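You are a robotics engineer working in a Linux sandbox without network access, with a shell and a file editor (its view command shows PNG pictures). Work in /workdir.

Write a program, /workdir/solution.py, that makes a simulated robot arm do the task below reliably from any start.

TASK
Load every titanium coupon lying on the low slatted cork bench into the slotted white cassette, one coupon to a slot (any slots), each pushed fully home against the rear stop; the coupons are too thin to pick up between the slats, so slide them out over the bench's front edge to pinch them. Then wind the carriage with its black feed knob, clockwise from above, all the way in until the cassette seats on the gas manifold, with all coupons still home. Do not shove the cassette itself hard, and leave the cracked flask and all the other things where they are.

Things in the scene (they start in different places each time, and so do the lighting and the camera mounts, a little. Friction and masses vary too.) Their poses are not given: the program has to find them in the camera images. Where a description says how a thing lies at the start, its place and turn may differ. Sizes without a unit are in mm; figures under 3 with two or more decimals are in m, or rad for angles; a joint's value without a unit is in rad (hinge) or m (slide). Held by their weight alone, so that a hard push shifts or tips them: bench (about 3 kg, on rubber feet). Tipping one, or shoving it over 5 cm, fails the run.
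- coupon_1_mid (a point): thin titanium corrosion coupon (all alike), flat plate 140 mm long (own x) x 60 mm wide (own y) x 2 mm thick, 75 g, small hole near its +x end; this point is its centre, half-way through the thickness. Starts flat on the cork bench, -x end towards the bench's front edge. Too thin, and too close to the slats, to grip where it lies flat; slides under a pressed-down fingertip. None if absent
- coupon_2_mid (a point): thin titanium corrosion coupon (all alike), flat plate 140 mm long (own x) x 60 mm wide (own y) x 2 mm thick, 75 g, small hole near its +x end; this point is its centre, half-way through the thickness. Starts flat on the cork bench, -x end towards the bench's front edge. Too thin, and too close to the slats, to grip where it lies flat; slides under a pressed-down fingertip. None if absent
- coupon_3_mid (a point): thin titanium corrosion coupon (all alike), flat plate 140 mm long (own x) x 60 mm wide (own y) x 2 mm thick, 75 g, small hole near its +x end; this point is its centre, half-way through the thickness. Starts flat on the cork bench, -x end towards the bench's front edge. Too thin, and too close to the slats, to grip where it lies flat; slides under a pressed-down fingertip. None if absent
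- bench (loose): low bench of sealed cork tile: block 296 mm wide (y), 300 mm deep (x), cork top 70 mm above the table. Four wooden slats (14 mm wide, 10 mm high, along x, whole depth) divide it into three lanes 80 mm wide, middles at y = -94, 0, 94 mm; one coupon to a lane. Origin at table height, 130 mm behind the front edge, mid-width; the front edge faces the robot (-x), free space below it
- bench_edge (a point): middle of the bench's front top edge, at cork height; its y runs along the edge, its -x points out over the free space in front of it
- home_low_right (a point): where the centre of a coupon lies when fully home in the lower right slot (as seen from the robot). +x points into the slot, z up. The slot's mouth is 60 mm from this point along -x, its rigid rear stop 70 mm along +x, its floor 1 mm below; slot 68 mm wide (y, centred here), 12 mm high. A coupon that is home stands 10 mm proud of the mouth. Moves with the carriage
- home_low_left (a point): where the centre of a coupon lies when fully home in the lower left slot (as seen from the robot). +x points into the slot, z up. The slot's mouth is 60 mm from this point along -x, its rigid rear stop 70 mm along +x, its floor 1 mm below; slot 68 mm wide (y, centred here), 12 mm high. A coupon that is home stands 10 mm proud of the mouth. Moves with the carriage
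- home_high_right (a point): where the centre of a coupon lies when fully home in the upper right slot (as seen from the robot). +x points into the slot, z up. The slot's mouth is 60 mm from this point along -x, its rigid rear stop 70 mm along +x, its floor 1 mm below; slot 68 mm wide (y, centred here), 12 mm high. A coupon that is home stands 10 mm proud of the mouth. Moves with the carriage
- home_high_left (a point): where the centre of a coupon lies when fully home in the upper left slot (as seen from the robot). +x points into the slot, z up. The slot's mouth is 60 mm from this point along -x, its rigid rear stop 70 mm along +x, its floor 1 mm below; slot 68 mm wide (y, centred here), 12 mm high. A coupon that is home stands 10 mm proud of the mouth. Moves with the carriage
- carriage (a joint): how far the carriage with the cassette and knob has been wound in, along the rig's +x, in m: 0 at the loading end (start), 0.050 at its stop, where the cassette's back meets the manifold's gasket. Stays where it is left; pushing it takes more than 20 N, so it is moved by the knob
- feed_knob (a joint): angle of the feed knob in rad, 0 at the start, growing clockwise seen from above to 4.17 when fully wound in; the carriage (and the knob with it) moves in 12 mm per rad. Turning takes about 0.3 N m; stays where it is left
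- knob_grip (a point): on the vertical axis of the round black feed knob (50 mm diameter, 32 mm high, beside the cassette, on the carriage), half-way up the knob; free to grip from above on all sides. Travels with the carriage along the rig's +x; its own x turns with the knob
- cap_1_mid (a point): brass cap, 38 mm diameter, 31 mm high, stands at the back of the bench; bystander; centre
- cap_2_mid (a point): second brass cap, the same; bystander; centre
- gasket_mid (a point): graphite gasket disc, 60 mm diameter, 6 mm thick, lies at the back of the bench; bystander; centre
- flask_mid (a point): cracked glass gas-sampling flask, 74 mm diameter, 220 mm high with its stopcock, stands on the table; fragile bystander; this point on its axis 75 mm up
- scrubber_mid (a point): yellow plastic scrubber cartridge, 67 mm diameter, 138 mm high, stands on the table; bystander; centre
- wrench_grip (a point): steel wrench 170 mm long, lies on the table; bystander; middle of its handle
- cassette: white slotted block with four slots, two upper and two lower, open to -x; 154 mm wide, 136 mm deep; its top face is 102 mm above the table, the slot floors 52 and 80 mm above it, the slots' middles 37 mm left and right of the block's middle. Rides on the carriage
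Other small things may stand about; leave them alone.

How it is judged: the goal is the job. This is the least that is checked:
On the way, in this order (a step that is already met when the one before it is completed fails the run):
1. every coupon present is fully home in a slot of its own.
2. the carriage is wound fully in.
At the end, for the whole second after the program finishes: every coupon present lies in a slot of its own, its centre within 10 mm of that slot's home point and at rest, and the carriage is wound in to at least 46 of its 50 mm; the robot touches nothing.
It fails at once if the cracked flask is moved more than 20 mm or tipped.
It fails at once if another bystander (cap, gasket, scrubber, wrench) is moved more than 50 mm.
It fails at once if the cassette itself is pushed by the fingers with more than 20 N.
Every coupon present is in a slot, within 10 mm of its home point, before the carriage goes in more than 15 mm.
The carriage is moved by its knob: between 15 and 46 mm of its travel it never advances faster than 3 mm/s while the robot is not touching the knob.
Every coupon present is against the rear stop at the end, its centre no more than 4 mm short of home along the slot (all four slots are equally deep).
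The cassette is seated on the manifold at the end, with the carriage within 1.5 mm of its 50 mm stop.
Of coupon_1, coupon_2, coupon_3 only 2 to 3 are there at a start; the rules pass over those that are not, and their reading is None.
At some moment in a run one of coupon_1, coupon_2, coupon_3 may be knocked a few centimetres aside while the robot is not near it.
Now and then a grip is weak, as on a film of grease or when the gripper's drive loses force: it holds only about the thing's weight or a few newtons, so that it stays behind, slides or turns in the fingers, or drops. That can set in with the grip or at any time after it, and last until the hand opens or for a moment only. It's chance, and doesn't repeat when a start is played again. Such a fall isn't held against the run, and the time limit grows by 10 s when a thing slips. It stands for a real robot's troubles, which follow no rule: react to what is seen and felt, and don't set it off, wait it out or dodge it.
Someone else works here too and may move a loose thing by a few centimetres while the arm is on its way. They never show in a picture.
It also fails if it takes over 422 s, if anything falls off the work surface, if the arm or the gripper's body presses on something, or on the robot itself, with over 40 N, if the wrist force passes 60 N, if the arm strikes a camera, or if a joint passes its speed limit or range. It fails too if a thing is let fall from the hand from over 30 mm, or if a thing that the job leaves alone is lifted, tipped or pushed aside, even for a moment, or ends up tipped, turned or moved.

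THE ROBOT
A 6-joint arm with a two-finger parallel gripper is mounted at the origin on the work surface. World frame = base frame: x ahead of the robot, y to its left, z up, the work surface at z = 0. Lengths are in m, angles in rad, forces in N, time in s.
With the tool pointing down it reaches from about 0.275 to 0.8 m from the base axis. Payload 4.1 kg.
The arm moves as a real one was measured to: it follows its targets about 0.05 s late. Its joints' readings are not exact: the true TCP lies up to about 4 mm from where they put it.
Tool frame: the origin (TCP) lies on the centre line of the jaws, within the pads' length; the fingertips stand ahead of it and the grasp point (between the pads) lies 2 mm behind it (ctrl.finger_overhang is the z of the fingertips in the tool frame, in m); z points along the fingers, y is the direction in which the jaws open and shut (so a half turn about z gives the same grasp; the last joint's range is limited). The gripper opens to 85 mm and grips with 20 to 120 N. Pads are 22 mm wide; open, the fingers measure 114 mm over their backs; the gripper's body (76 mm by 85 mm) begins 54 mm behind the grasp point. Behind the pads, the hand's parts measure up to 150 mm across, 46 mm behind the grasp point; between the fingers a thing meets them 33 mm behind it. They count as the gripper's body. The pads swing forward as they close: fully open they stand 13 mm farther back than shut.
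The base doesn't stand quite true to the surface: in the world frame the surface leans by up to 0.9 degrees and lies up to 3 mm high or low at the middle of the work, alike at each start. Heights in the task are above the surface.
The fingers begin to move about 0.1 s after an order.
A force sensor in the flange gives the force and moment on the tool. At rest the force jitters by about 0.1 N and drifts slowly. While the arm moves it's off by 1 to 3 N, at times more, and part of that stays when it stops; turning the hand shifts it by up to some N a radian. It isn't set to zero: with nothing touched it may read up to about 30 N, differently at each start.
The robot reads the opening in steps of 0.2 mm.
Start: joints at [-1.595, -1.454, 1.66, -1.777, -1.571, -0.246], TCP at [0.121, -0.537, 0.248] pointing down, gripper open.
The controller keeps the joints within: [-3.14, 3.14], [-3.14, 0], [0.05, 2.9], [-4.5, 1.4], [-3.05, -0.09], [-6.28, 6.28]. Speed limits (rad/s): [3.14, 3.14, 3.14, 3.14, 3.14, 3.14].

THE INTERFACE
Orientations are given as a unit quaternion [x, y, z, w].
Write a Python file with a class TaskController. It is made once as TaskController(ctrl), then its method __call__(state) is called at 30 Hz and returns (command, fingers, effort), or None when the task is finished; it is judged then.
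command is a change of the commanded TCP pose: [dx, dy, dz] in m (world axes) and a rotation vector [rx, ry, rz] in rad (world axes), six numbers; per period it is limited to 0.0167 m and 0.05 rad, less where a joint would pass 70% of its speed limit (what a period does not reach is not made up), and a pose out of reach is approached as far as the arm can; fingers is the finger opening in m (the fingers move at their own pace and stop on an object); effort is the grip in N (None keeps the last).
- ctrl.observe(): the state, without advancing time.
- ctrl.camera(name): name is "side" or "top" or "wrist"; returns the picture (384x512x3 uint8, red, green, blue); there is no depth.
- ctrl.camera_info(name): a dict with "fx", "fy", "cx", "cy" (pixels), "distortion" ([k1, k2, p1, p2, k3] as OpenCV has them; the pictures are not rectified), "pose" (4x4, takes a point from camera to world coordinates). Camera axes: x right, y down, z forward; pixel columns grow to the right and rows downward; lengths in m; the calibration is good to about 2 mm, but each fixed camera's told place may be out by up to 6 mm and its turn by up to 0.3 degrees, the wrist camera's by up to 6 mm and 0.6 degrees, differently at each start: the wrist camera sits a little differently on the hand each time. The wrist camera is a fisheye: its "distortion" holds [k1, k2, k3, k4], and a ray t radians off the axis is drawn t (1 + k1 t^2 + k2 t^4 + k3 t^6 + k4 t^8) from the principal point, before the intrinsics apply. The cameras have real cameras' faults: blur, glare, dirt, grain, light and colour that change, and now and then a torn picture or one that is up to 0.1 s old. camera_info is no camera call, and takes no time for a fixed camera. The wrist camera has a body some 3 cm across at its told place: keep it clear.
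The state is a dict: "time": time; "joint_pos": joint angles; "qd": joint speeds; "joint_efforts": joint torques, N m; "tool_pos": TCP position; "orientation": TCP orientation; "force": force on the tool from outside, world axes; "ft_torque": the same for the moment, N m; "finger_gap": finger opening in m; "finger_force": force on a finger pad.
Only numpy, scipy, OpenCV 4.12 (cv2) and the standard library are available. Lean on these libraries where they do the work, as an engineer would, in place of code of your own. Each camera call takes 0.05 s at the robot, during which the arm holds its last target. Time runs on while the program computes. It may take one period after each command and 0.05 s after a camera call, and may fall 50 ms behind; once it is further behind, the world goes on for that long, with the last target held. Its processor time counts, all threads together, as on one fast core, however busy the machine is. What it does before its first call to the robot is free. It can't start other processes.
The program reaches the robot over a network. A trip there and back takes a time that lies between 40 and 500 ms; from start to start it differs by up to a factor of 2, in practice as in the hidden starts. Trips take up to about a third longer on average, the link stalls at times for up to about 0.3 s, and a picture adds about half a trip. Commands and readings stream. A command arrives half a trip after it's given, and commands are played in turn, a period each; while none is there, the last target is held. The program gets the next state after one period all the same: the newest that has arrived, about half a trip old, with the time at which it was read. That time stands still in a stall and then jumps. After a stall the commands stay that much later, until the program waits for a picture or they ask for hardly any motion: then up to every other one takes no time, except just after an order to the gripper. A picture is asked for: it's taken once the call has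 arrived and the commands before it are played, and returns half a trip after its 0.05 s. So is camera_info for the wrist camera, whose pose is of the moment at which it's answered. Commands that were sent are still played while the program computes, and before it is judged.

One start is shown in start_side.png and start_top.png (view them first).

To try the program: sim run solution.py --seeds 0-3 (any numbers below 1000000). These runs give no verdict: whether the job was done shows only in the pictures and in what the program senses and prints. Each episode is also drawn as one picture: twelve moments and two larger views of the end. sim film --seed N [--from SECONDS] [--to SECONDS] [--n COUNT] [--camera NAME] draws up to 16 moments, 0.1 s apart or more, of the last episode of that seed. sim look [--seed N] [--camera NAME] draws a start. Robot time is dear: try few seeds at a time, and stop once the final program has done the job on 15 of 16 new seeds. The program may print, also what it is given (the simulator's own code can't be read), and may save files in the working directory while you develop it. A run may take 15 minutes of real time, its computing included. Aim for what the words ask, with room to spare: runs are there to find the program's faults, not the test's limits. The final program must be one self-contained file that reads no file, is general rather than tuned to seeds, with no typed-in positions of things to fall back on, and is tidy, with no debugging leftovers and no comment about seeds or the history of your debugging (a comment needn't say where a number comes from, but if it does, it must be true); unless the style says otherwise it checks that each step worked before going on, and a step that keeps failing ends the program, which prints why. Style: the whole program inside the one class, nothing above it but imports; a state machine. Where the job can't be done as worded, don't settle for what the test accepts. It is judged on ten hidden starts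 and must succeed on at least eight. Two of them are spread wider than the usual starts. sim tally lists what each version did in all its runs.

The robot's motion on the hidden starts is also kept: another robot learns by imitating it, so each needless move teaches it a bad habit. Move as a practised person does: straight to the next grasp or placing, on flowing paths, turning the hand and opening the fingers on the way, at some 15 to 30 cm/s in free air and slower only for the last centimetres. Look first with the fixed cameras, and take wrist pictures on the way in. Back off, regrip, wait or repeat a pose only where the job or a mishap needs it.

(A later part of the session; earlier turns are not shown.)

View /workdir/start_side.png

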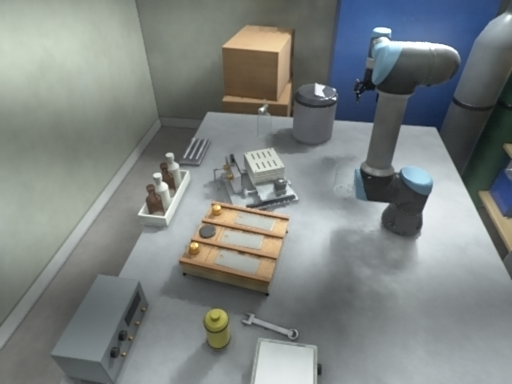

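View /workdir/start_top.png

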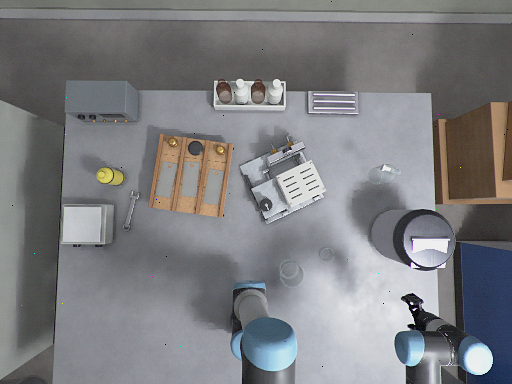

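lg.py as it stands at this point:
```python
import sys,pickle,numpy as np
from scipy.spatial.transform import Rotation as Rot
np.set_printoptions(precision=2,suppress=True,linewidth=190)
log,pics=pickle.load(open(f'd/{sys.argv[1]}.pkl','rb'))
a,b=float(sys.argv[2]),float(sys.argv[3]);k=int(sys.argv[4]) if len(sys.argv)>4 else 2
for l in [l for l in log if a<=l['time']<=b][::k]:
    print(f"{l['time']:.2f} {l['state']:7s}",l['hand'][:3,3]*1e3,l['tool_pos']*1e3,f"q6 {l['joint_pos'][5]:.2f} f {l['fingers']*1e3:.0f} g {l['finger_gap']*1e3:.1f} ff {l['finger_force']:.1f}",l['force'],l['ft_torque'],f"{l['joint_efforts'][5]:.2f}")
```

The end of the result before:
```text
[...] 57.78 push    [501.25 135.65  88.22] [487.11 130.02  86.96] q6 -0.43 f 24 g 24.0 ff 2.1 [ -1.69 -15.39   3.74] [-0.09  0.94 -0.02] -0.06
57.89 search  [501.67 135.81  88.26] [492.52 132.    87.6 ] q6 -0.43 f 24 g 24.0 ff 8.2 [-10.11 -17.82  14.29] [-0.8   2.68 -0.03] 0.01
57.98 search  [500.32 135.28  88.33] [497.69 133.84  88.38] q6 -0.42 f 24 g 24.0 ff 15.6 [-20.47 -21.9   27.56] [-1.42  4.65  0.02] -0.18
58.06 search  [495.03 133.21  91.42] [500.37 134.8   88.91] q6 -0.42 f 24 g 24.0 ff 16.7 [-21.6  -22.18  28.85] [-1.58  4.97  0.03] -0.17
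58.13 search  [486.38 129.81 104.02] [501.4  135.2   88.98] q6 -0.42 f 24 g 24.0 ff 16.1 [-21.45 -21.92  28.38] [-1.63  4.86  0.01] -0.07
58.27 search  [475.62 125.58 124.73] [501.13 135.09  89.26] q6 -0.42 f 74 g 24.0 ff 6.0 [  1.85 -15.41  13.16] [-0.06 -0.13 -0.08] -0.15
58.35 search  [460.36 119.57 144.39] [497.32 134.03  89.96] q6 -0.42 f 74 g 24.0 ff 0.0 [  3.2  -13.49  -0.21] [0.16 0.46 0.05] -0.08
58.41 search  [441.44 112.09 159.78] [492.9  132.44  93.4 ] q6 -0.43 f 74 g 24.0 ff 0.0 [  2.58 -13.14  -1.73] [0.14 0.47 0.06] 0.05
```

```bash
cd /workdir && cat off.py; cat t5.py | head -30; sim run --help; sim film --help | head -20
```

```text
import solution,pickle
from geo import *
np.set_printoptions(precision=4,suppress=True,linewidth=170)
class C:
    finger_overhang=.017
    def camera(s,n): return s.p['im']
    def observe(s): return s.p['st']
    def camera_info(s,n): return s.p['info']
_t=None
def load(name): return pickle.load(open(f'd/{name}.pkl','rb'))[1]
def ctl(p,note=True):
    global _t
    if _t is None:_t=solution.TaskController(C())
    t=_t;t.ctrl.p=p
    for k,v in p['mem'].items():
        if k!='id':setattr(t,k,v)
    def nt(n,*a): print('  ',n,*[f'{np.round(x[:3,3]*1e3,1)} {np.round(Rot.from_matrix(x[:3,:3]).as_euler("ZYX",degrees=True),2)}' if getattr(x,'shape',0)==(4,4) else np.round(x,4) for x in a])
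    t.note=nt if note else (lambda *a:0)
    return t,t.look(p['cam'])
def draw(p,v,items,sc=3,crop=None):
    im=cv2.resize(p['im'][...,::-1],None,fx=sc,fy=sc,interpolation=cv2.INTER_CUBIC).copy()
    for P in items:
        for u in proj(v,P): cv2.circle(im,tuple((((u+.5)*sc-.5)*16).astype(int)),24,(0,0,255),-1,cv2.LINE_AA,4)
    return im if crop is None else im[crop[1]*sc:crop[3]*sc,crop[0]*sc:crop[2]*sc]
from off import *
import sys
for n in sys.argv[1:]:
    print(n)
    for p in load(n):
        if p['tag'].split()[0] in('inspect','verify'):
            t,v=ctl(p,False)
            if p['tag'][0]=='v':
                if 'pushed_again' not in p['mem']:t.turned=0
                t.find_knob(v)
            t.find_cassette(v);t.note=lambda n,s,a,b,c:print(f'{s[0]*1e3:.0f},{s[1]*1e3:.0f}: {a*1e3:.1f} {b:.3f} {c:.3f}',end=' ')
            print('  ',p['tag'],end=' ')
            for sl in t.loaded: print('ok |' if t.seen_home(v,sl) else 'OUT |',end=' ')
            print()
usage: sim run [-h] [--seeds SEEDS] [--film] program

positional arguments:
  program

options:
  -h, --help     show this help message and exit
  --seeds SEEDS
  --film
usage: sim film [-h] [--seed SEED] [--from START] [--to STOP] [--n N]
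                [--camera CAMERA]

options:
  -h, --help       show this help message and exit
  --seed SEED
  --from START
  --to STOP
  --n N
  --camera CAMERA
```

```bash
cd /workdir && cat > t6.py <<'E'
from off import *
P=load('085316_15450')
for i in (13,14,15,16):
    t,v=ctl(P[i],False)
    C0=t.cassette.copy()
    ok=t.find_cassette(v); print(P[i]['tag'],ok,(t.relative(t.cassette,C0)[:3,3]*1e3))
    def nt(n,p,*a):
        r=t.relative(p,t.cassette); print('   ',r[:3,3]*1e3,'pitch',np.arcsin(r[2,0]).round(3),'rear',t.apply(r,(-.07,0,0))*1e3,np.round(a,2))
    t.note=nt
    t.find_stray(v,*((.12,.006) if i<16 else (.014,.002)))
    a=.07;y,floor=t.slot
    D=np.arange(.03,.08,.002)
    ps=np.array([t.cassette@t.frame(0,y+s,floor+.001,0,-(.01/d*(d<a)))@t.frame(d-a) for d in D for s in(-.003,0,.003)])
    print(t.likeness(v,ps,1.0).reshape(-1,3).max(1).round(2))
E
python3 t6.py; python3 lg.py 085316_15450 65.5 71 6
```

```text
search 54.7 True [14.7053  0.0429 -0.2124]
    [-62.6063 -34.8828 -33.5066] pitch 0.303 rear [-129.4042  -34.241   -54.4262] [0.71 0.67 0.3 ]
    [-51.0347 -37.5956 -27.3218] pitch 0.995 rear [-89.1017 -36.2475 -86.0506] [0.64 0.61 0.46]
    [-19.9111 -35.5031 -28.7631] pitch -0.026 rear [-89.88   -34.4889 -26.9429] [0.63 0.79 0.46]
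    [-59.5909  28.397  -71.9278] pitch 0.606 rear [-117.1212   26.8618 -111.7763] [0.6  0.64 0.39]
    [-35.4174 -35.221  -26.2403] pitch 0.235 rear [-103.4805  -34.3619  -42.5703] [0.58 0.68 0.37]
    [-63.4011 -35.801  -26.099 ] pitch 0.602 rear [-120.8981  -31.0737  -65.7444] [0.55 0.5  0.19]
[0.56 0.59 0.54 0.49 0.51 0.55 0.46 0.52 0.55 0.47 0.49 0.37 0.27 0.43 0.39 0.37 0.34 0.29 0.31 0.31 0.37 0.31 0.15 0.14 0.13]
search 59.3 True [16.3377  0.0661 -0.2298]
    [-52.2659 -36.945  -26.9385] pitch 0.974 rear [-91.5433 -35.0484 -84.8495] [0.69 0.62 0.51]
    [-22.158  -34.9625 -29.1225] pitch 0.036 rear [-92.1065 -34.0965 -31.663 ] [0.67 0.76 0.47]
    [-61.3878 -34.4362 -32.3223] pitch 0.214 rear [-129.7739  -33.02    -47.1995] [0.66 0.69 0.33]
    [-13.8348  71.6046 -95.6746] pitch 0.243 rear [ -17.6497  139.4342 -112.5446] [0.6  0.53 0.31]
    [-22.1526 -35.0207 -29.1873] pitch 0.037 rear [-92.0981 -34.047  -31.773 ] [0.59 0.79 0.49]
    [-76.9883 -34.0007 -34.5587] pitch 0.198 rear [-145.6134  -32.7039  -48.3036] [0.56 0.61 0.27]
[0.44 0.48 0.49 0.54 0.57 0.54 0.57 0.6  0.45 0.39 0.31 0.23 0.32 0.37 0.43 0.34 0.31 0.29 0.39 0.4  0.35 0.27 0.21 0.15 0.06]
search 63.9 True [16.3347  0.0435 -0.1631]
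    [-52.3551 -36.2093 -30.8492] pitch 0.93 rear [-94.1697 -34.5787 -86.9641] [0.76 0.65 0.54]
    [-24.5314 -34.9414 -28.7607] pitch 0.099 rear [-94.1753 -33.5465 -35.673 ] [0.73 0.82 0.51]
    [-77.188  -33.658  -35.5544] pitch 0.227 rear [-145.3742  -31.8087  -51.2777] [0.7  0.57 0.26]
    [-13.3069  72.2045 -97.5556] pitch 0.237 rear [ -17.0784  140.1509 -113.959 ] [0.62 0.54 0.31]
    [-54.6968 -34.8026 -23.7378] pitch 0.914 rear [-96.5671 -26.331  -79.1914] [0.59 0.5  0.35]
    [-61.176  -34.2992 -34.9417] pitch 0.338 rear [-127.2029  -32.8339  -58.143 ] [0.59 0.74 0.42]
[0.41 0.52 0.49 0.51 0.65 0.7  0.64 0.61 0.44 0.25 0.23 0.21 0.32 0.38 0.45 0.31 0.31 0.3  0.36 0.4  0.35 0.33 0.18 0.13 0.07]
retrieve 65.6 True [15.9678 -0.3186 -0.222 ]
    [-23.5977 -34.3552 -31.6042] pitch 0.098 rear [-93.2568 -33.7629 -38.4794] [0.66 0.71 0.42]
    [-52.3488 -36.5677 -40.7887] pitch 0.779 rear [-102.1738  -35.8449  -89.9512] [0.62 0.6  0.43]
    [-51.8525 -33.0486 -36.3284] pitch 0.786 rear [-100.5262  -24.1132  -85.8362] [0.54 0.5  0.29]
    [-51.1172 -37.6148 -48.4087] pitch 0.733 rear [-103.1298  -36.8948  -95.2506] [0.51 0.57 0.34]
    [-51.3154 -37.4539 -47.2283] pitch 0.74 rear [-102.9941  -36.7724  -94.4389] [0.5  0.58 0.37]
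    [ -36.98    -19.8654 -103.5512] pitch 0.131 rear [-106.3803  -19.1893 -112.6696] [0.5  0.67 0.35]
[0.33 0.48 0.55 0.58 0.62 0.66 0.62 0.54 0.36 0.28 0.29 0.36 0.31 0.42 0.44 0.36 0.31 0.36 0.42 0.37 0.33 0.3  0.16 0.12 0.05]
65.93 retrieve [431.65 108.36 134.86] [431.57 108.34 134.99] q6 -0.49 f 72 g 73.9 ff 0.0 [  1.47 -13.36   1.1 ] [ 0.27  0.21 -0.02] 0.04
66.07 retrieve [435.25 109.74 127.83] [431.57 108.34 135.  ] q6 -0.49 f 72 g 73.9 ff 0.0 [  1.54 -13.26   0.97] [ 0.27  0.19 -0.  ] 0.02
66.33 retrieve [443.3  112.82 112.1 ] [431.63 108.35 134.85] q6 -0.49 f 72 g 71.9 ff 0.0 [  1.76 -12.93   0.87] [ 0.26  0.2  -0.01] 0.03
66.55 retrieve [451.82 116.1   95.87] [434.24 109.24 131.14] q6 -0.50 f 72 g 71.9 ff 0.0 [  2.44 -13.25   1.69] [0.27 0.22 0.03] -0.03
66.76 retrieve [464.09 121.13  78.77] [441.81 112.23 115.62] q6 -0.53 f 72 g 71.9 ff 0.0 [  0.66 -13.67   1.78] [0.05 0.62 0.09] 0.13
66.94 retrieve [476.17 126.2   65.05] [448.99 114.92 101.37] q6 -0.53 f 72 g 71.9 ff 0.0 [  1.98 -13.86   1.15] [-0.17  0.97  0.14] 0.14
67.14 retrieve [478.04 126.99  63.01] [459.04 118.97  84.72] q6 -0.51 f 72 g 71.9 ff 0.0 [  0.39 -14.25   0.07] [-0.22  1.13  0.2 ] -0.07
67.34 retrieve [480.52 128.03  60.31] [472.92 124.7   68.91] q6 -0.48 f 72 g 71.9 ff 0.0 [  1.92 -12.95   0.05] [-0.2   1.07  0.2 ] -0.14
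67.53 retrieve [483.12 129.12  57.47] [477.38 126.67  64.14] q6 -0.47 f 72 g 71.9 ff 0.0 [  2.15 -12.59   0.96] [-0.22  1.09  0.2 ] -0.07
67.73 retrieve [485.17 129.98  55.24] [479.51 127.51  62.02] q6 -0.46 f 72 g 71.9 ff 0.0 [  1.54 -13.57   1.75] [-0.22  1.08  0.18] -0.01
67.91 retrieve [485.17 129.98  55.24] [481.79 128.47  59.53] q6 -0.46 f 72 g 71.9 ff 0.0 [  1.88 -13.59   1.23] [-0.21  1.08  0.21] 0.01
68.13 retrieve [485.17 129.98  55.24] [484.53 129.61  56.58] q6 -0.45 f 72 g 71.9 ff 0.0 [  1.74 -13.08   0.78] [-0.22  1.08  0.2 ] -0.09
68.35 retrieve [485.17 129.98  55.24] [484.6  129.66  56.44] q6 -0.45 f 72 g 71.9 ff 0.0 [  1.76 -13.05   1.1 ] [-0.22  1.1   0.21] 0.03
68.53 retrieve [485.17 129.98  55.24] [484.6  129.66  56.46] q6 -0.45 f 72 g 71.9 ff 0.0 [  2.03 -13.52   1.12] [-0.23  1.09  0.2 ] -0.02
68.75 retrieve [485.17 129.98  55.24] [484.6  129.65  56.45] q6 -0.45 f 72 g 71.9 ff 0.0 [  1.71 -13.01   1.14] [-0.23  1.09  0.21] -0.01
68.95 retrieve [485.17 129.98  55.24] [484.6  129.66  56.45] q6 -0.45 f 72 g 71.9 ff 0.0 [  1.78 -13.04   1.03] [-0.21  1.09  0.2 ] 0.03
69.14 retrieve [485.17 129.98  55.24] [484.61 129.65  56.46] q6 -0.45 f 72 g 71.9 ff 0.0 [  2.08 -13.17   1.15] [-0.22  1.09  0.2 ] -0.00
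69.35 retrieve [482.3  128.78  58.36] [484.6  129.65  56.45] q6 -0.45 f 72 g 71.9 ff 0.0 [  1.88 -13.2    1.33] [-0.23  1.09  0.21] -0.01
69.55 retrieve [482.05 128.67  58.64] [483.87 129.35  57.1 ] q6 -0.46 f 48 g 71.9 ff 0.0 [  2.79 -12.67   0.93] [-0.22  1.09  0.21] -0.08
69.72 retrieve [482.05 128.67  58.64] [481.52 128.33  59.96] q6 -0.46 f 48 g 71.9 ff 0.0 [  1.74 -13.38   1.41] [-0.23  1.09  0.21] 0.03
69.93 retrieve [481.95 128.63  58.65] [481.46 128.34  59.88] q6 -0.46 f 48 g 58.9 ff 26.3 [  0.27 -14.68   2.64] [-0.23  1.21  0.23] 0.03
70.15 retrieve [478.98 127.37  58.75] [481.47 128.34  59.88] q6 -0.46 f 48 g 58.9 ff 26.3 [  0.07 -14.59   2.62] [-0.23  1.21  0.24] -0.01
70.33 retrieve [470.05 123.6   59.04] [481.16 128.2   59.95] q6 -0.46 f 48 g 58.9 ff 26.8 [  2.73 -13.92   1.39] [-0.17  1.03  0.22] -0.06
70.53 retrieve [459.03 118.94  59.41] [476.66 126.32  59.96] q6 -0.47 f 48 g 58.9 ff 26.9 [  2.11 -13.35   0.54] [-0.28  1.19  0.2 ] -0.06
70.68 retrieve [447.98 114.28  59.78] [469.04 123.12  60.2 ] q6 -0.49 f 48 g 58.9 ff 26.9 [  2.2  -12.9   -0.06] [-0.27  1.22  0.2 ] 0.00
70.95 retrieve [436.93 109.61  60.16] [456.49 117.83  60.58] q6 -0.51 f 48 g 58.9 ff 26.9 [  2.2  -13.19  -0.36] [-0.28  1.26  0.22] 0.08
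```

```bash
cd /workdir && head -c 2500 out.txt; echo ...; tail -n 14 out.txt; ls pics | tail -40; sim film --seed 10 --camera top --n 16
```

```text
seed 27: ran (144.43 s, 5.3 s of it while the program computed)
  peaks (forces smoothed over 0.04 s; joint_speed as a share of its limit): {'wrist_N': 24.97, 'joint_speed': 0.49}
  printed:
    id 085542_12914
      0.2 survey: bench [465.6 250.3  70. ] [19.53  0.    0.  ] 0.7993 1.0000
      0.2 survey: cassette [ 498.2 -285.   102. ] [17.17  0.    0.  ] 0.2541 1.0000
      0.2 survey: coupon [143.7  93.4   1. ] [2.93 0.   0.  ] 0.8210 1.0000
      0.2 survey: coupon [102.6 -91.3   1. ] [1.07 0.   0.  ] 0.8180 1.0000
      0.2 survey: coupon [141.2  -1.4   1. ] [2.01 0.   0.  ] 0.8107 1.0000
      5.9 locate: bench [464.4 251.9  70.9] [19.69 -0.52 -0.06] 0.7524 0.9762
      5.9 locate: coupon [102.7 -91.4   1. ] [1.16 0.   0.  ] 0.8096 1.0000
      5.9 locate: coupon [143.1  92.4   1. ] [2.69 0.   0.  ] 0.7989 1.0000
      5.9 locate: coupon [141.   -1.8   1. ] [2.23 0.   0.  ] 0.7654 1.0000
      8.6 slide: touch -0.0022 4.4563
      11.2 locate: bench [463.3 252.3  69.4] [19.62 -0.18 -0.06] 0.6684 0.8590
      11.2 locate: coupon [142.9  92.3   1. ] [2.72 0.   0.  ] 0.8041 1.0000
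      11.2 locate: coupon [140.8  -2.1   1. ] [2.42 0.   0.  ] 0.7883 1.0000
      11.2 locate: coupon [ 23.5 -95.    1. ] [1.4 0.  0. ] 0.5477 1.0000
      ** loosen (0, 'carry', 14, 0.0612, 12) 12.8
    13.3 s: the coupon slips in the fingers.
      15.8 locate: bench [464.2 251.5  69.6] [19.73 -0.25 -0.15] 0.7551 0.9870
      15.8 locate: coupon [142.8  92.    1. ] [2.7 0.  0. ] 0.8093 0.9844
      15.8 locate: coupon [140.4  -2.1   1. ] [2.14 0.   0.  ] 0.7793 1.0000
    15.8 s: the coupon is not on the bench.
      17.1 search: stray [425.4 112.1  -2. ] [44.18 -0.58 -0.  ] 0.8896 0.9861 0.9137
      17.1 search: stray [425.4 112.   -2. ] [44.17 -0.6   0.  ] 0.8073 0.9861 0.9139
      17.1 search: stray [425.4 112.1  -2. ] [44.18 -0.53  0.  ] 0.7160 0.9861 0.9136
      17.1 search: stray [425.4 112.1  -2.1] [44.19 -0.44 -0.  ] 0.6988 1.0000 0.9266
      17.1 search: stray [425.4 112.   -2. ] [44.17 -0.6   0.  ] 0.6912 0.9861 0.9139
      17.1 search: stray [425.4 112.1  -2. ] [44.17 -0.53  0.  ] 0.6438 0.9861 0.9136
      19.1 retrieve: stray [424.9 113.4  -1.3] [44.24  0.64 -0.  ] 0.8491 0.9861 0.7883
      19.1 retrieve: stray [424.9 113.4  -1.3] [44.25  0.64 -0.  ] 0.7172 0.9861 0.7881
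      19.1 retrieve: stray [437.6 125.8  -1.1] [44.27 -0.23 -0.  ] 0.5545 0.6667 0.3191
      19.1 retrieve: stray [ 532.2 -150.9  103.3] [9.84 4.18 0.  ] 0.5068 0.6806 0.3619
      19.1 ...
      ** loosen (2, 'wind', 150, 0.0505, 200) 131.6
      132.0 wind: wound 3.8400 [1.2213 0.1173 0.    ] [ 4.0403 -2.8328 -0.3044] -0.3226
      133.4 verify: knob [43.5 -0.6  0. ] [166.83   0.     0.  ] 0.5284 1.0000 3.3714
    133.4 s: the knob is short of its stop.
      136.5 wind: wound 0.8775 [-0.1296 -0.0442  0.    ] [-1.35    2.7781  8.5199] 1.0534
      137.9 verify: knob [52.8 -1.7  0. ] [121.64   0.     0.  ] 0.4777 1.0000 4.1602
      137.9 verify: cassette [ 457.1 -268.5   99.4] [17.81  1.22 -0.39] 0.0578 0.4227
      142.9 inspect: cassette [ 541.9 -269.5   97.6] [17.79 -0.25 -0.15] 0.2542 1.0000
      142.9 inspect: home (0.037, -0.022) 0.0115 0.0249 0.0100 True
      142.9 inspect: home (0.037, -0.05) 0.0110 0.0258 0.0036 True
      142.9 inspect: home (-0.037, -0.022) 0.0090 0.0326 0.0006 True
    Done: 3 coupons home, carriage in by 49.9 mm.
seed 27 drawn, picture: /workdir/pics/film_24_27.png
1 run
look_65.png
look_66.png
look_67.png
look_68.png
look_69.png
look_7.png
look_70.png
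look_71.png
look_72.png
look_73.png
look_74.png
look_75.png
look_76.png
look_77.png
look_78.png
look_79.png
look_8.png
look_80.png
look_81.png
look_82.png
look_83.png
look_84.png
look_85.png
look_86.png
look_87.png
look_88.png
look_89.png
look_9.png
look_90.png
look_91.png
look_92.png
look_93.png
look_94.png
look_95.png
look_96.png
look_97.png
look_98.png
look_99.png
part_0_2.png
part_1_25.png
picture: /workdir/pics/part_2_10.png
```

View /workdir/pics/part_2_10.png

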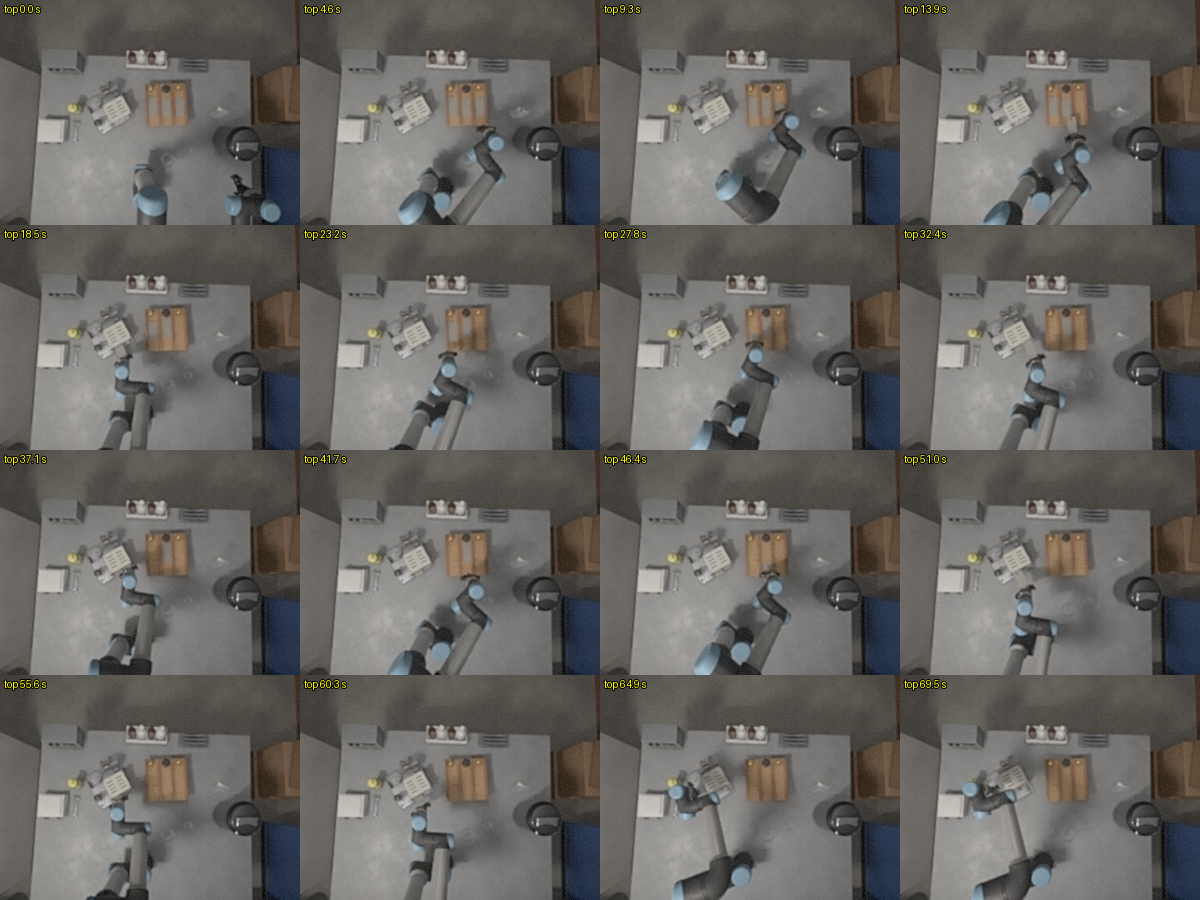

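```bash
cd /workdir && ls -tr d | tail -32; ls pics | grep film; cat clr.py; python3 - <<'E'
from off import *
P=load('085542_12914')
ims=[]
for p in P:
    if p['tag'].split()[0] in('locate',) :
        t,v=ctl(p,False); t.find_bench(v)
        v['rgb']=p['im'][...,::-1].copy()
        im=t.plan_view(v,'rgb',t.bench@t.frame(z=.004),(-.05,.40),(-.17,.17),.001)[0][::-1,::-1].copy()
        cv2.putText(im,p['tag'],(5,440),0,.6,(0,0,255),2); ims.append(im)
while len(ims)%5: ims.append(ims[0]*0)
cv2.imwrite('z1.png',np.vstack([np.hstack(ims[i:i+5]) for i in range(0,len(ims),5)]))
E
```

View /workdir/z1.png

```text
e1.pkl
x.npy
081941_65.pkl
081952_65.pkl
082311_1945.pkl
082350_773.pkl
082426_841.pkl
083356_773.pkl
083356_705.pkl
083658_34168.pkl
083658_21956.pkl
083658_8235.pkl
083658_8984.pkl
083947_14803.pkl
084113_50312.pkl
084614_32368.pkl
084614_21424.pkl
084614_26326.pkl
084614_8235.pkl
084928_25262.pkl
084928_22798.pkl
085316_15450.pkl
085542_12914.pkl
film_10_12.png
film_10_19.png
film_10_3.png
film_14_16.png
film_14_3.png
film_14_58.png
film_14_61.png
film_15_8.png
film_16_10.png
film_20_5.png
film_20_6.png
film_20_61.png
film_20_7.png
film_22_14.png
film_22_18.png
film_23_25.png
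film_24_27.png
film_2_0.png
film_4_2.png
film_5_4.png
film_6_3.png
film_7_9.png
import sys,pickle,numpy as np
from scipy.spatial.transform import Rotation as Rot
def box(a,b,c,n=5): return np.stack(np.meshgrid(*[np.linspace(*r,n) for r in(a,b,c)]),-1).reshape(-1,3)
def hand(g):
    tip=.017-.057*(.995-np.sqrt(1-(g/.114-.103)**2));P=[box((-.038,.038),(-.043,.043),(-.16,-.056))]
    for s in(-1,1):P+=[box((-.011,.011),(s*g/2,s*(g/2+.014)),(tip-.04,tip)),box((-.018,.018),(s*g/2,s*(.063+g*.14)),(-.08,-.045))]
    return np.vstack(P+[box((.056,.086),(-.015,.02),(-.142,-.112),2)])
O=dict(big=(.213,-.17,.05,.112),small=(.277,-.318,.028,.055),bin=(.35,-.62,.115,.26))
for n in sys.argv[1:]:
    log,pics=pickle.load(open(f'd/{n}.pkl','rb'));r={k:(9,0,'') for k in O};rm=9
    for l in log[::2]:
        P=Rot.from_quat(l['orientation']).apply(hand(max(l['finger_gap'],0)))+l['tool_pos']
        for k,(x,y,R,h) in O.items():
            d=np.hypot(np.maximum(np.hypot(P[:,0]-x,P[:,1]-y)-R,0),np.maximum(P[:,2]-h,0)).min();r[k]=min(r[k],(round(d*1e3),round(l['time'],1),l['state']) if d*1e3<r[k][0] or r[k][0]==9 else r[k]) if r[k][0]!=9 else (round(d*1e3),round(l['time'],1),l['state'])
    q=np.array([l['joint_pos'] for l in log]);print(n,{k:(int(v[0]),float(v[1]),v[2]) for k,v in r.items()},'q3max',q[:,2].max().round(2),'q6',q[:,5].min().round(1),q[:,5].max().round(1))
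```

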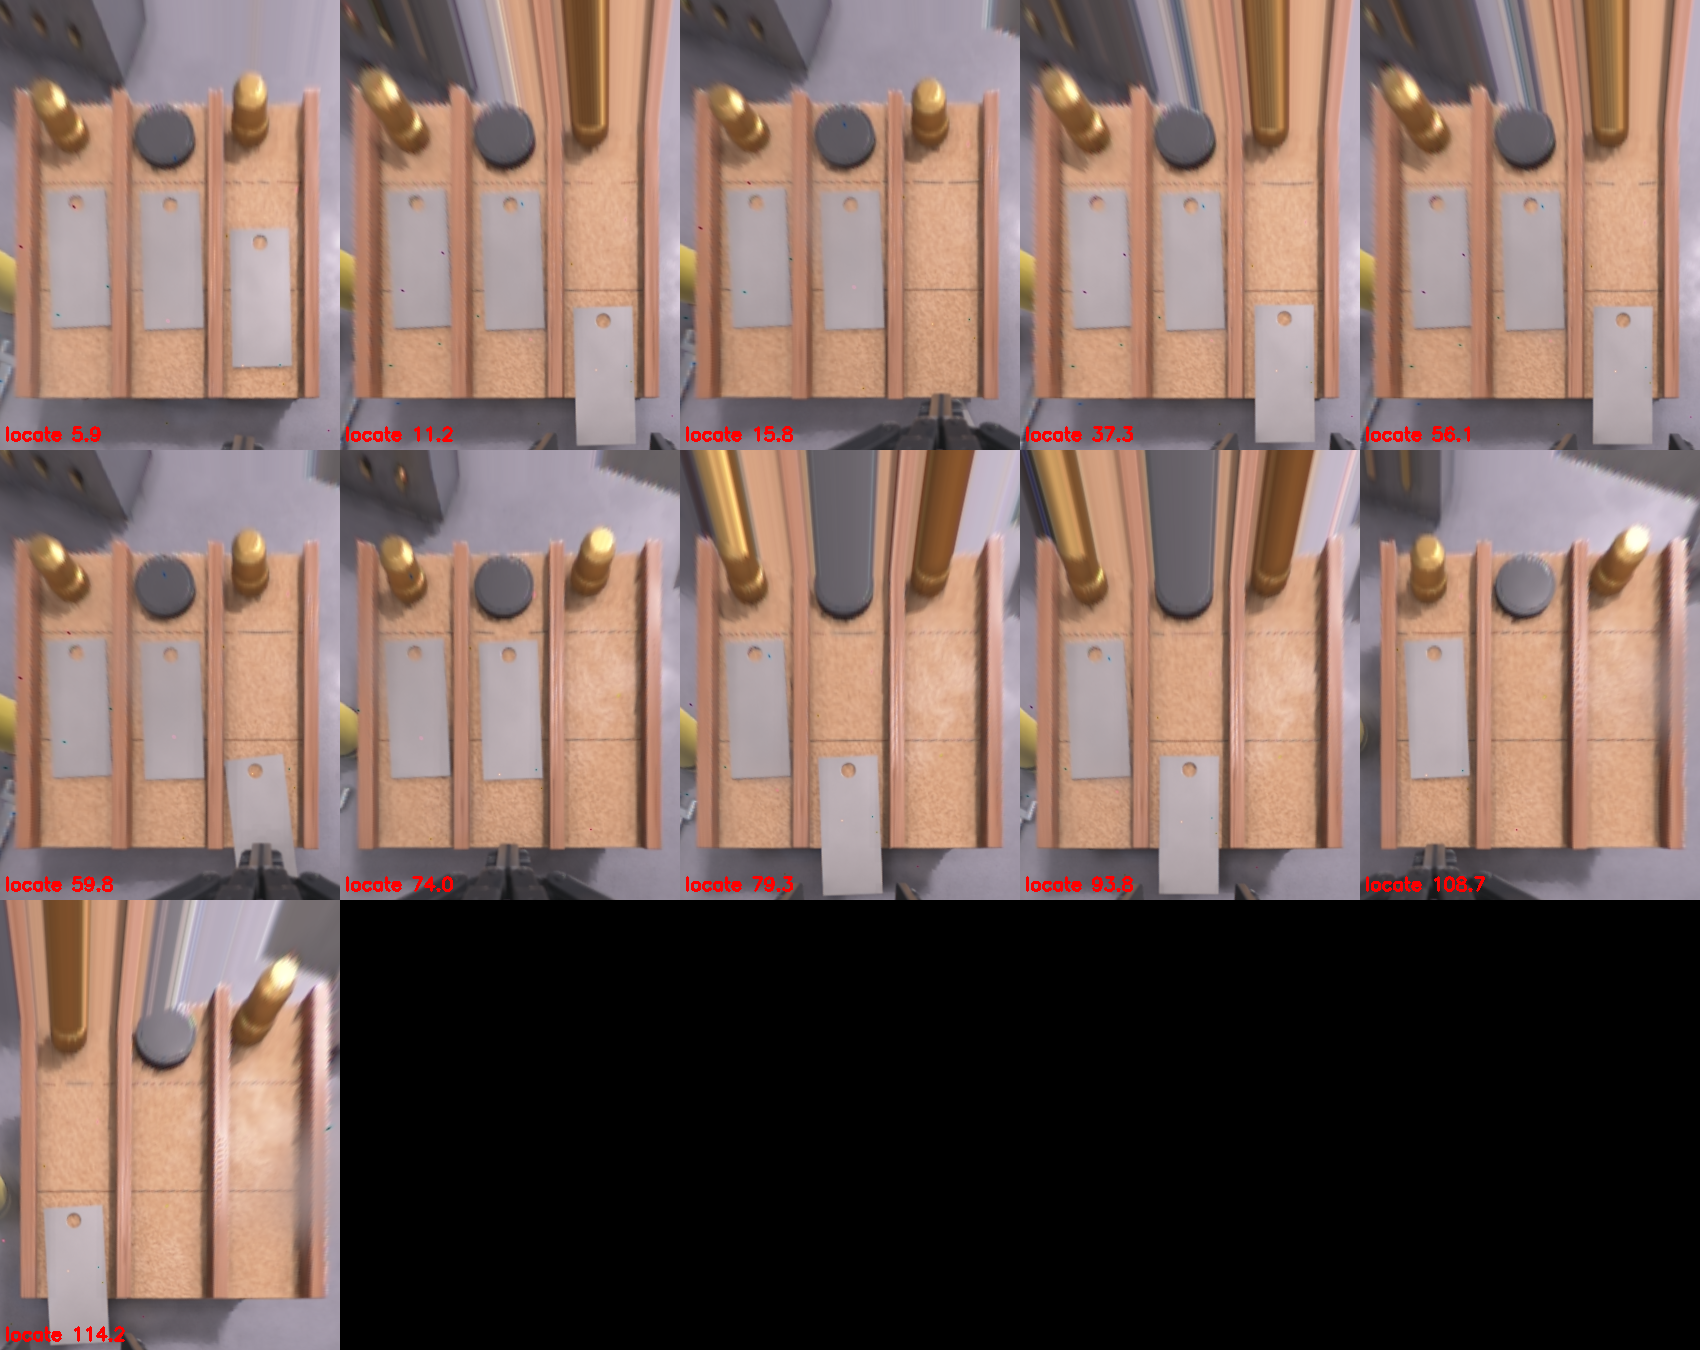

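```bash
cd /workdir && sim film --seed 27 --camera top --from 0 --to 144.4 --n 2; sim film --seed 10 --camera top --from 0 --to 69.5 --n 2; python3 -c "
import cv2,glob
for f in glob.glob('pics/part*')+['pics/film_24_27.png']: print(f,cv2.imread(f).shape)"
```

View /workdir/pics/film_24_27.png

```text
picture: /workdir/pics/part_3_27.png
picture: /workdir/pics/part_4_10.png
pics/part_4_10.png (450, 1200, 3)
pics/part_0_2.png (900, 1200, 3)
pics/part_3_27.png (450, 1200, 3)
pics/part_2_10.png (900, 1200, 3)
pics/part_1_25.png (900, 1200, 3)
pics/film_24_27.png (1125, 1200, 3)
```

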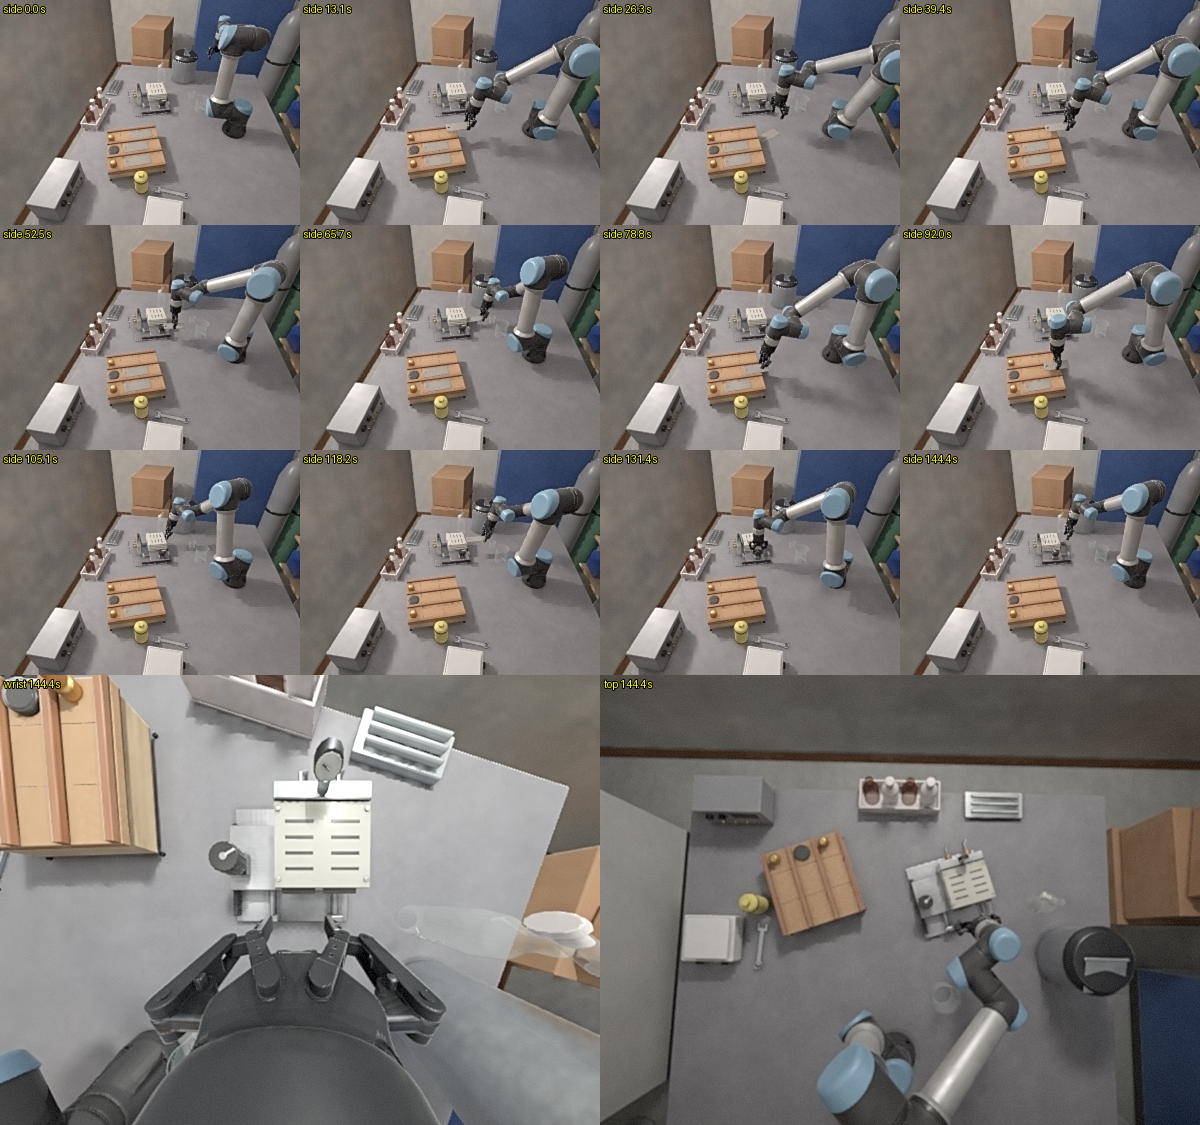

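```bash
cd /workdir && python3 -c "
import cv2,numpy as np
o=[]
for f in ['pics/part_3_27.png','pics/part_4_10.png']:
    a=cv2.imread(f);A,B=a[:,:600],a[:,600:]
    g=lambda x:cv2.cvtColor(x,6)
    m=np.dstack([g(A),g(B),g(B)]).astype(float); m=np.clip((m-m.mean(2,keepdims=True))*3+m.mean(2,keepdims=True),0,255).astype(np.uint8)
    o.append(cv2.resize(m[70:400,60:560],None,fx=3,fy=3,interpolation=cv2.INTER_CUBIC))
cv2.imwrite('z1.png',np.vstack(o))"
```

View /workdir/z1.png

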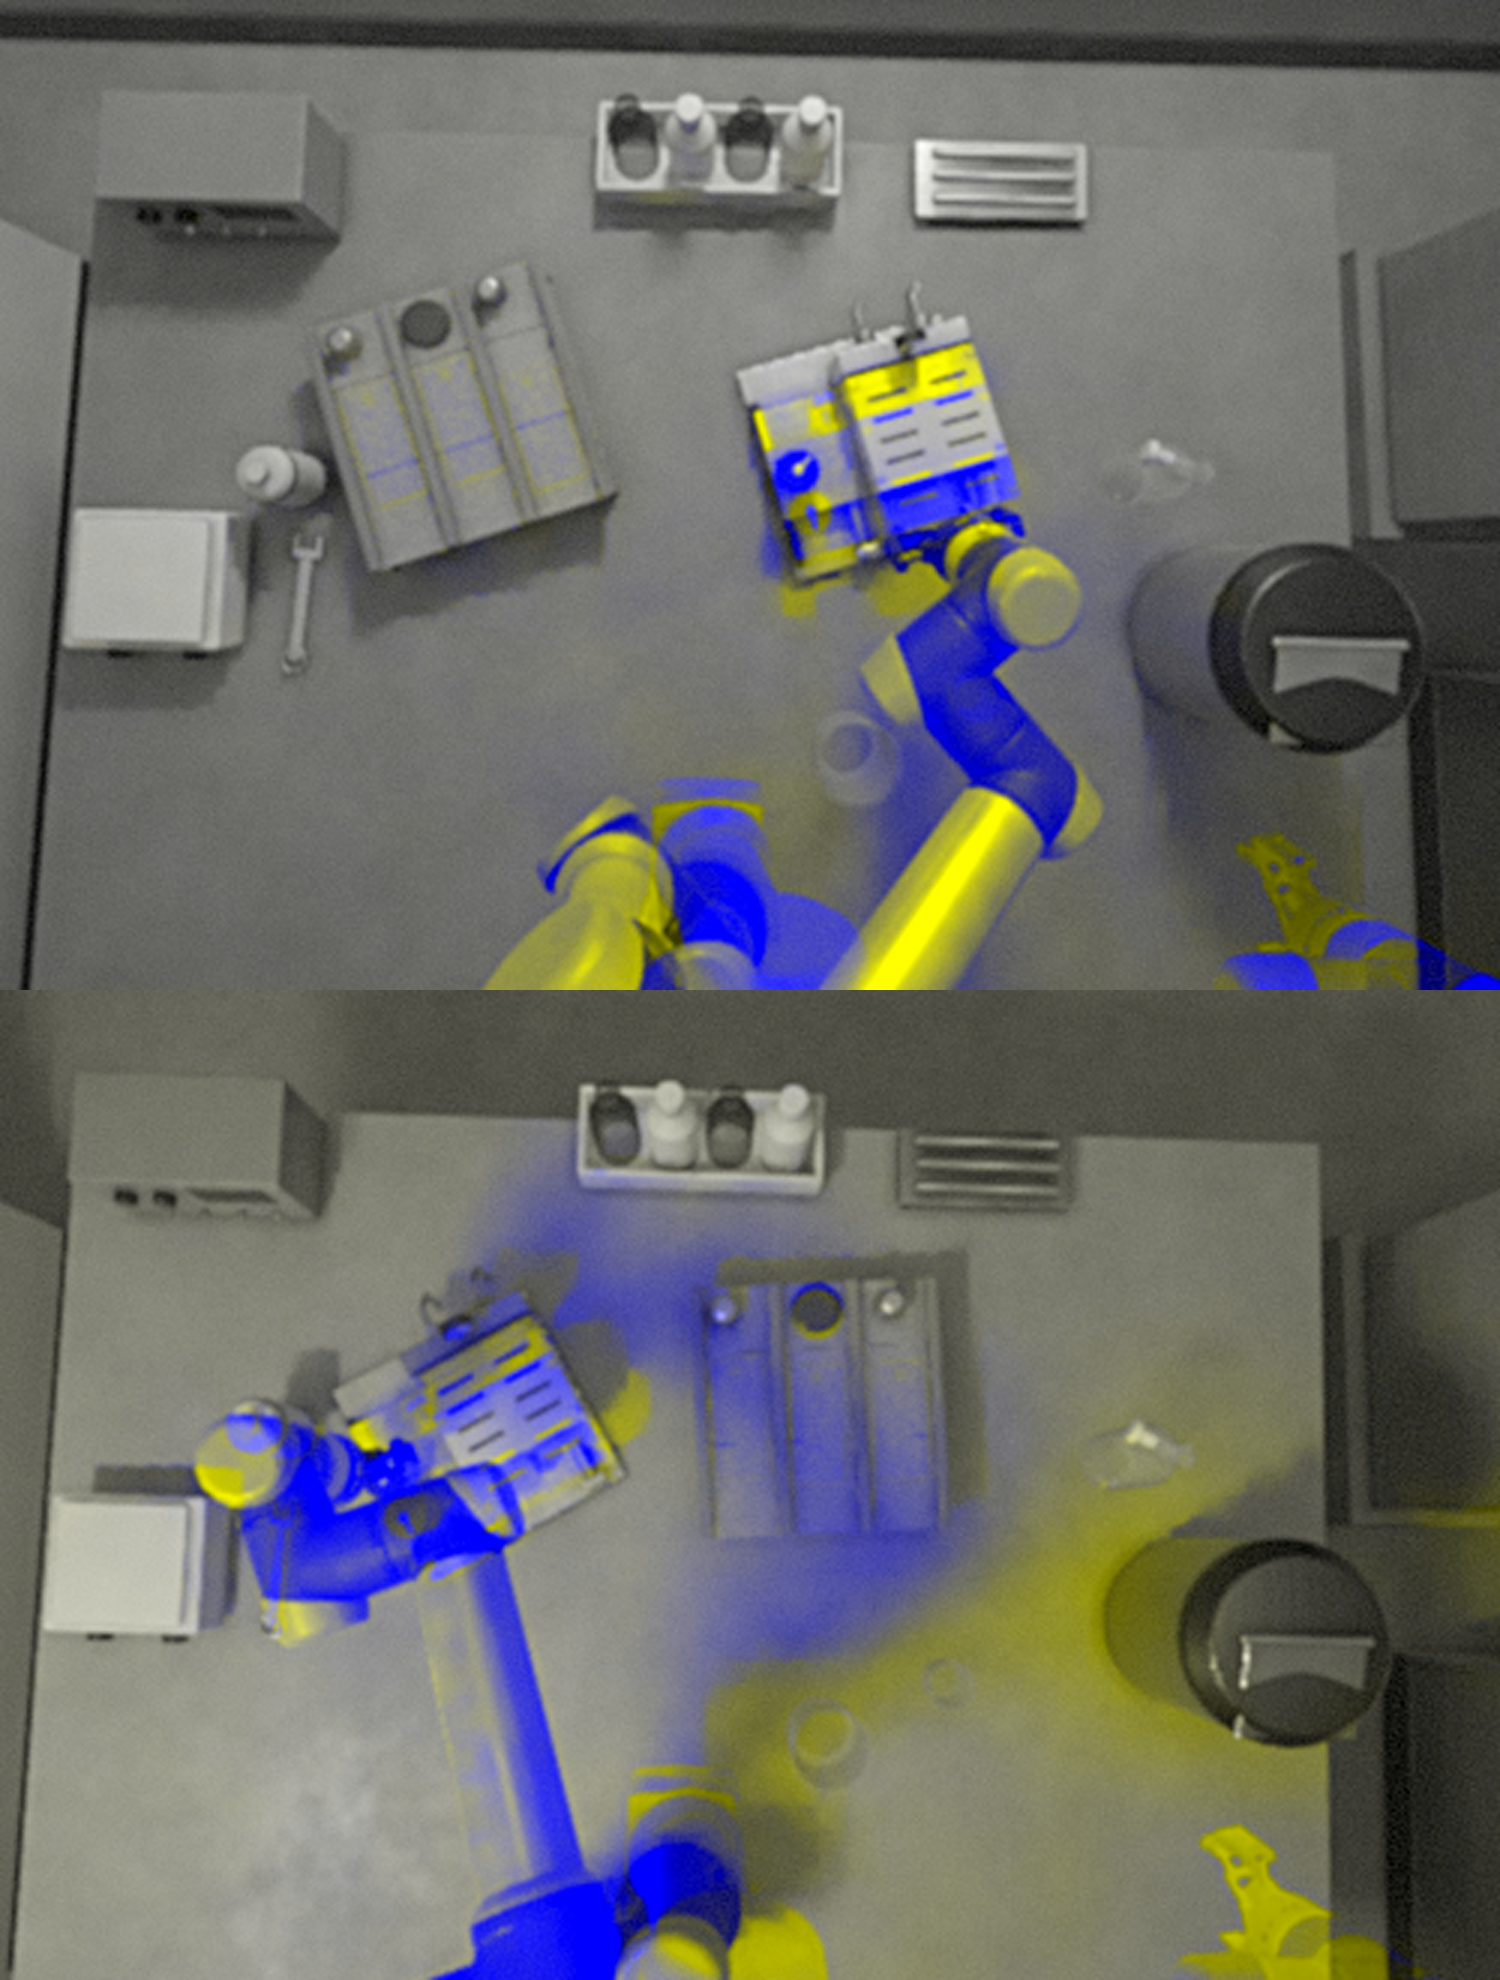

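```bash
cd /workdir && python3 clr.py 085542_12914 085316_15450 084928_25262 084928_22798 083356_773 083356_705; grep -n -e ' s: ' -e loosen -e 'table' out.txt; sim film --seed 27 --camera top --from 0 --to 93 --n 2; python3 -c "
import cv2,numpy as np
a=cv2.imread('pics/part_5_27.png');A,B=a[:,:600],a[:,600:]
g=lambda x:cv2.cvtColor(x,6)
m=np.dstack([g(A),g(B),g(B)]).astype(float); m=np.clip((m-m.mean(2,keepdims=True))*3+m.mean(2,keepdims=True),0,255).astype(np.uint8)
cv2.imwrite('z1.png',cv2.resize(m[70:400,60:560],None,fx=3,fy=3,interpolation=cv2.INTER_CUBIC))"
```

View /workdir/z1.png

```text
085542_12914 {'big': (34, 44.3, 'retrieve'), 'small': (25, 50.3, 'retrieve'), 'bin': (66, 98.5, 'insert')} q3max 2.5 q6 -1.8 3.0
085316_15450 {'big': (100, 12.8, 'carry'), 'small': (123, 11.6, 'pinch'), 'bin': (67, 0.0, 'survey')} q3max 2.79 q6 -0.6 -0.1
084928_25262 {'big': (87, 57.6, 'search'), 'small': (91, 66.9, 'retrieve'), 'bin': (67, 0.0, 'survey')} q3max 2.49 q6 -0.9 3.3
084928_22798 {'big': (38, 57.0, 'search'), 'small': (74, 66.8, 'retrieve'), 'bin': (67, 0.0, 'survey')} q3max 2.57 q6 -1.2 3.2
083356_773 {'big': (93, 14.7, 'carry'), 'small': (101, 16.5, 'insert'), 'bin': (67, 0.0, 'survey')} q3max 2.53 q6 -0.9 0.5
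083356_705 {'big': (20, 17.3, 'insert'), 'small': (26, 39.3, 'insert'), 'bin': (67, 0.0, 'survey')} q3max 2.52 q6 -1.5 2.8
19:      ** loosen (0, 'carry', 14, 0.0612, 12) 12.8
20:    13.3 s: the coupon slips in the fingers.
24:    15.8 s: the coupon is not on the bench.
37:      23.1 retrieve: table -0.0010 3.5586 0.0000 0.0000
38:    24.6 s: the fallen coupon slips again.
51:      32.2 retrieve: table -0.0011 4.4392 0.0000 0.0000
56:      ** loosen (0, 'carry', 45, 0.0598, 100) 40.0
57:    40.6 s: the coupon slips in the fingers.
71:      49.0 retrieve: table -0.0031 6.8667 0.0000 0.0000
76:    57.6 s: the coupon slips in the fingers.
92:      ** loosen (1, 'carry', 17, 0.0612, 12) 81.0
93:    81.6 s: the coupon slips in the fingers.
106:      88.6 retrieve: table 0.0009 3.3060 0.0000 0.0000
127:      ** loosen (2, 'wind', 150, 0.0505, 200) 131.6
130:    133.4 s: the knob is short of its stop.
picture: /workdir/pics/part_5_27.png
```

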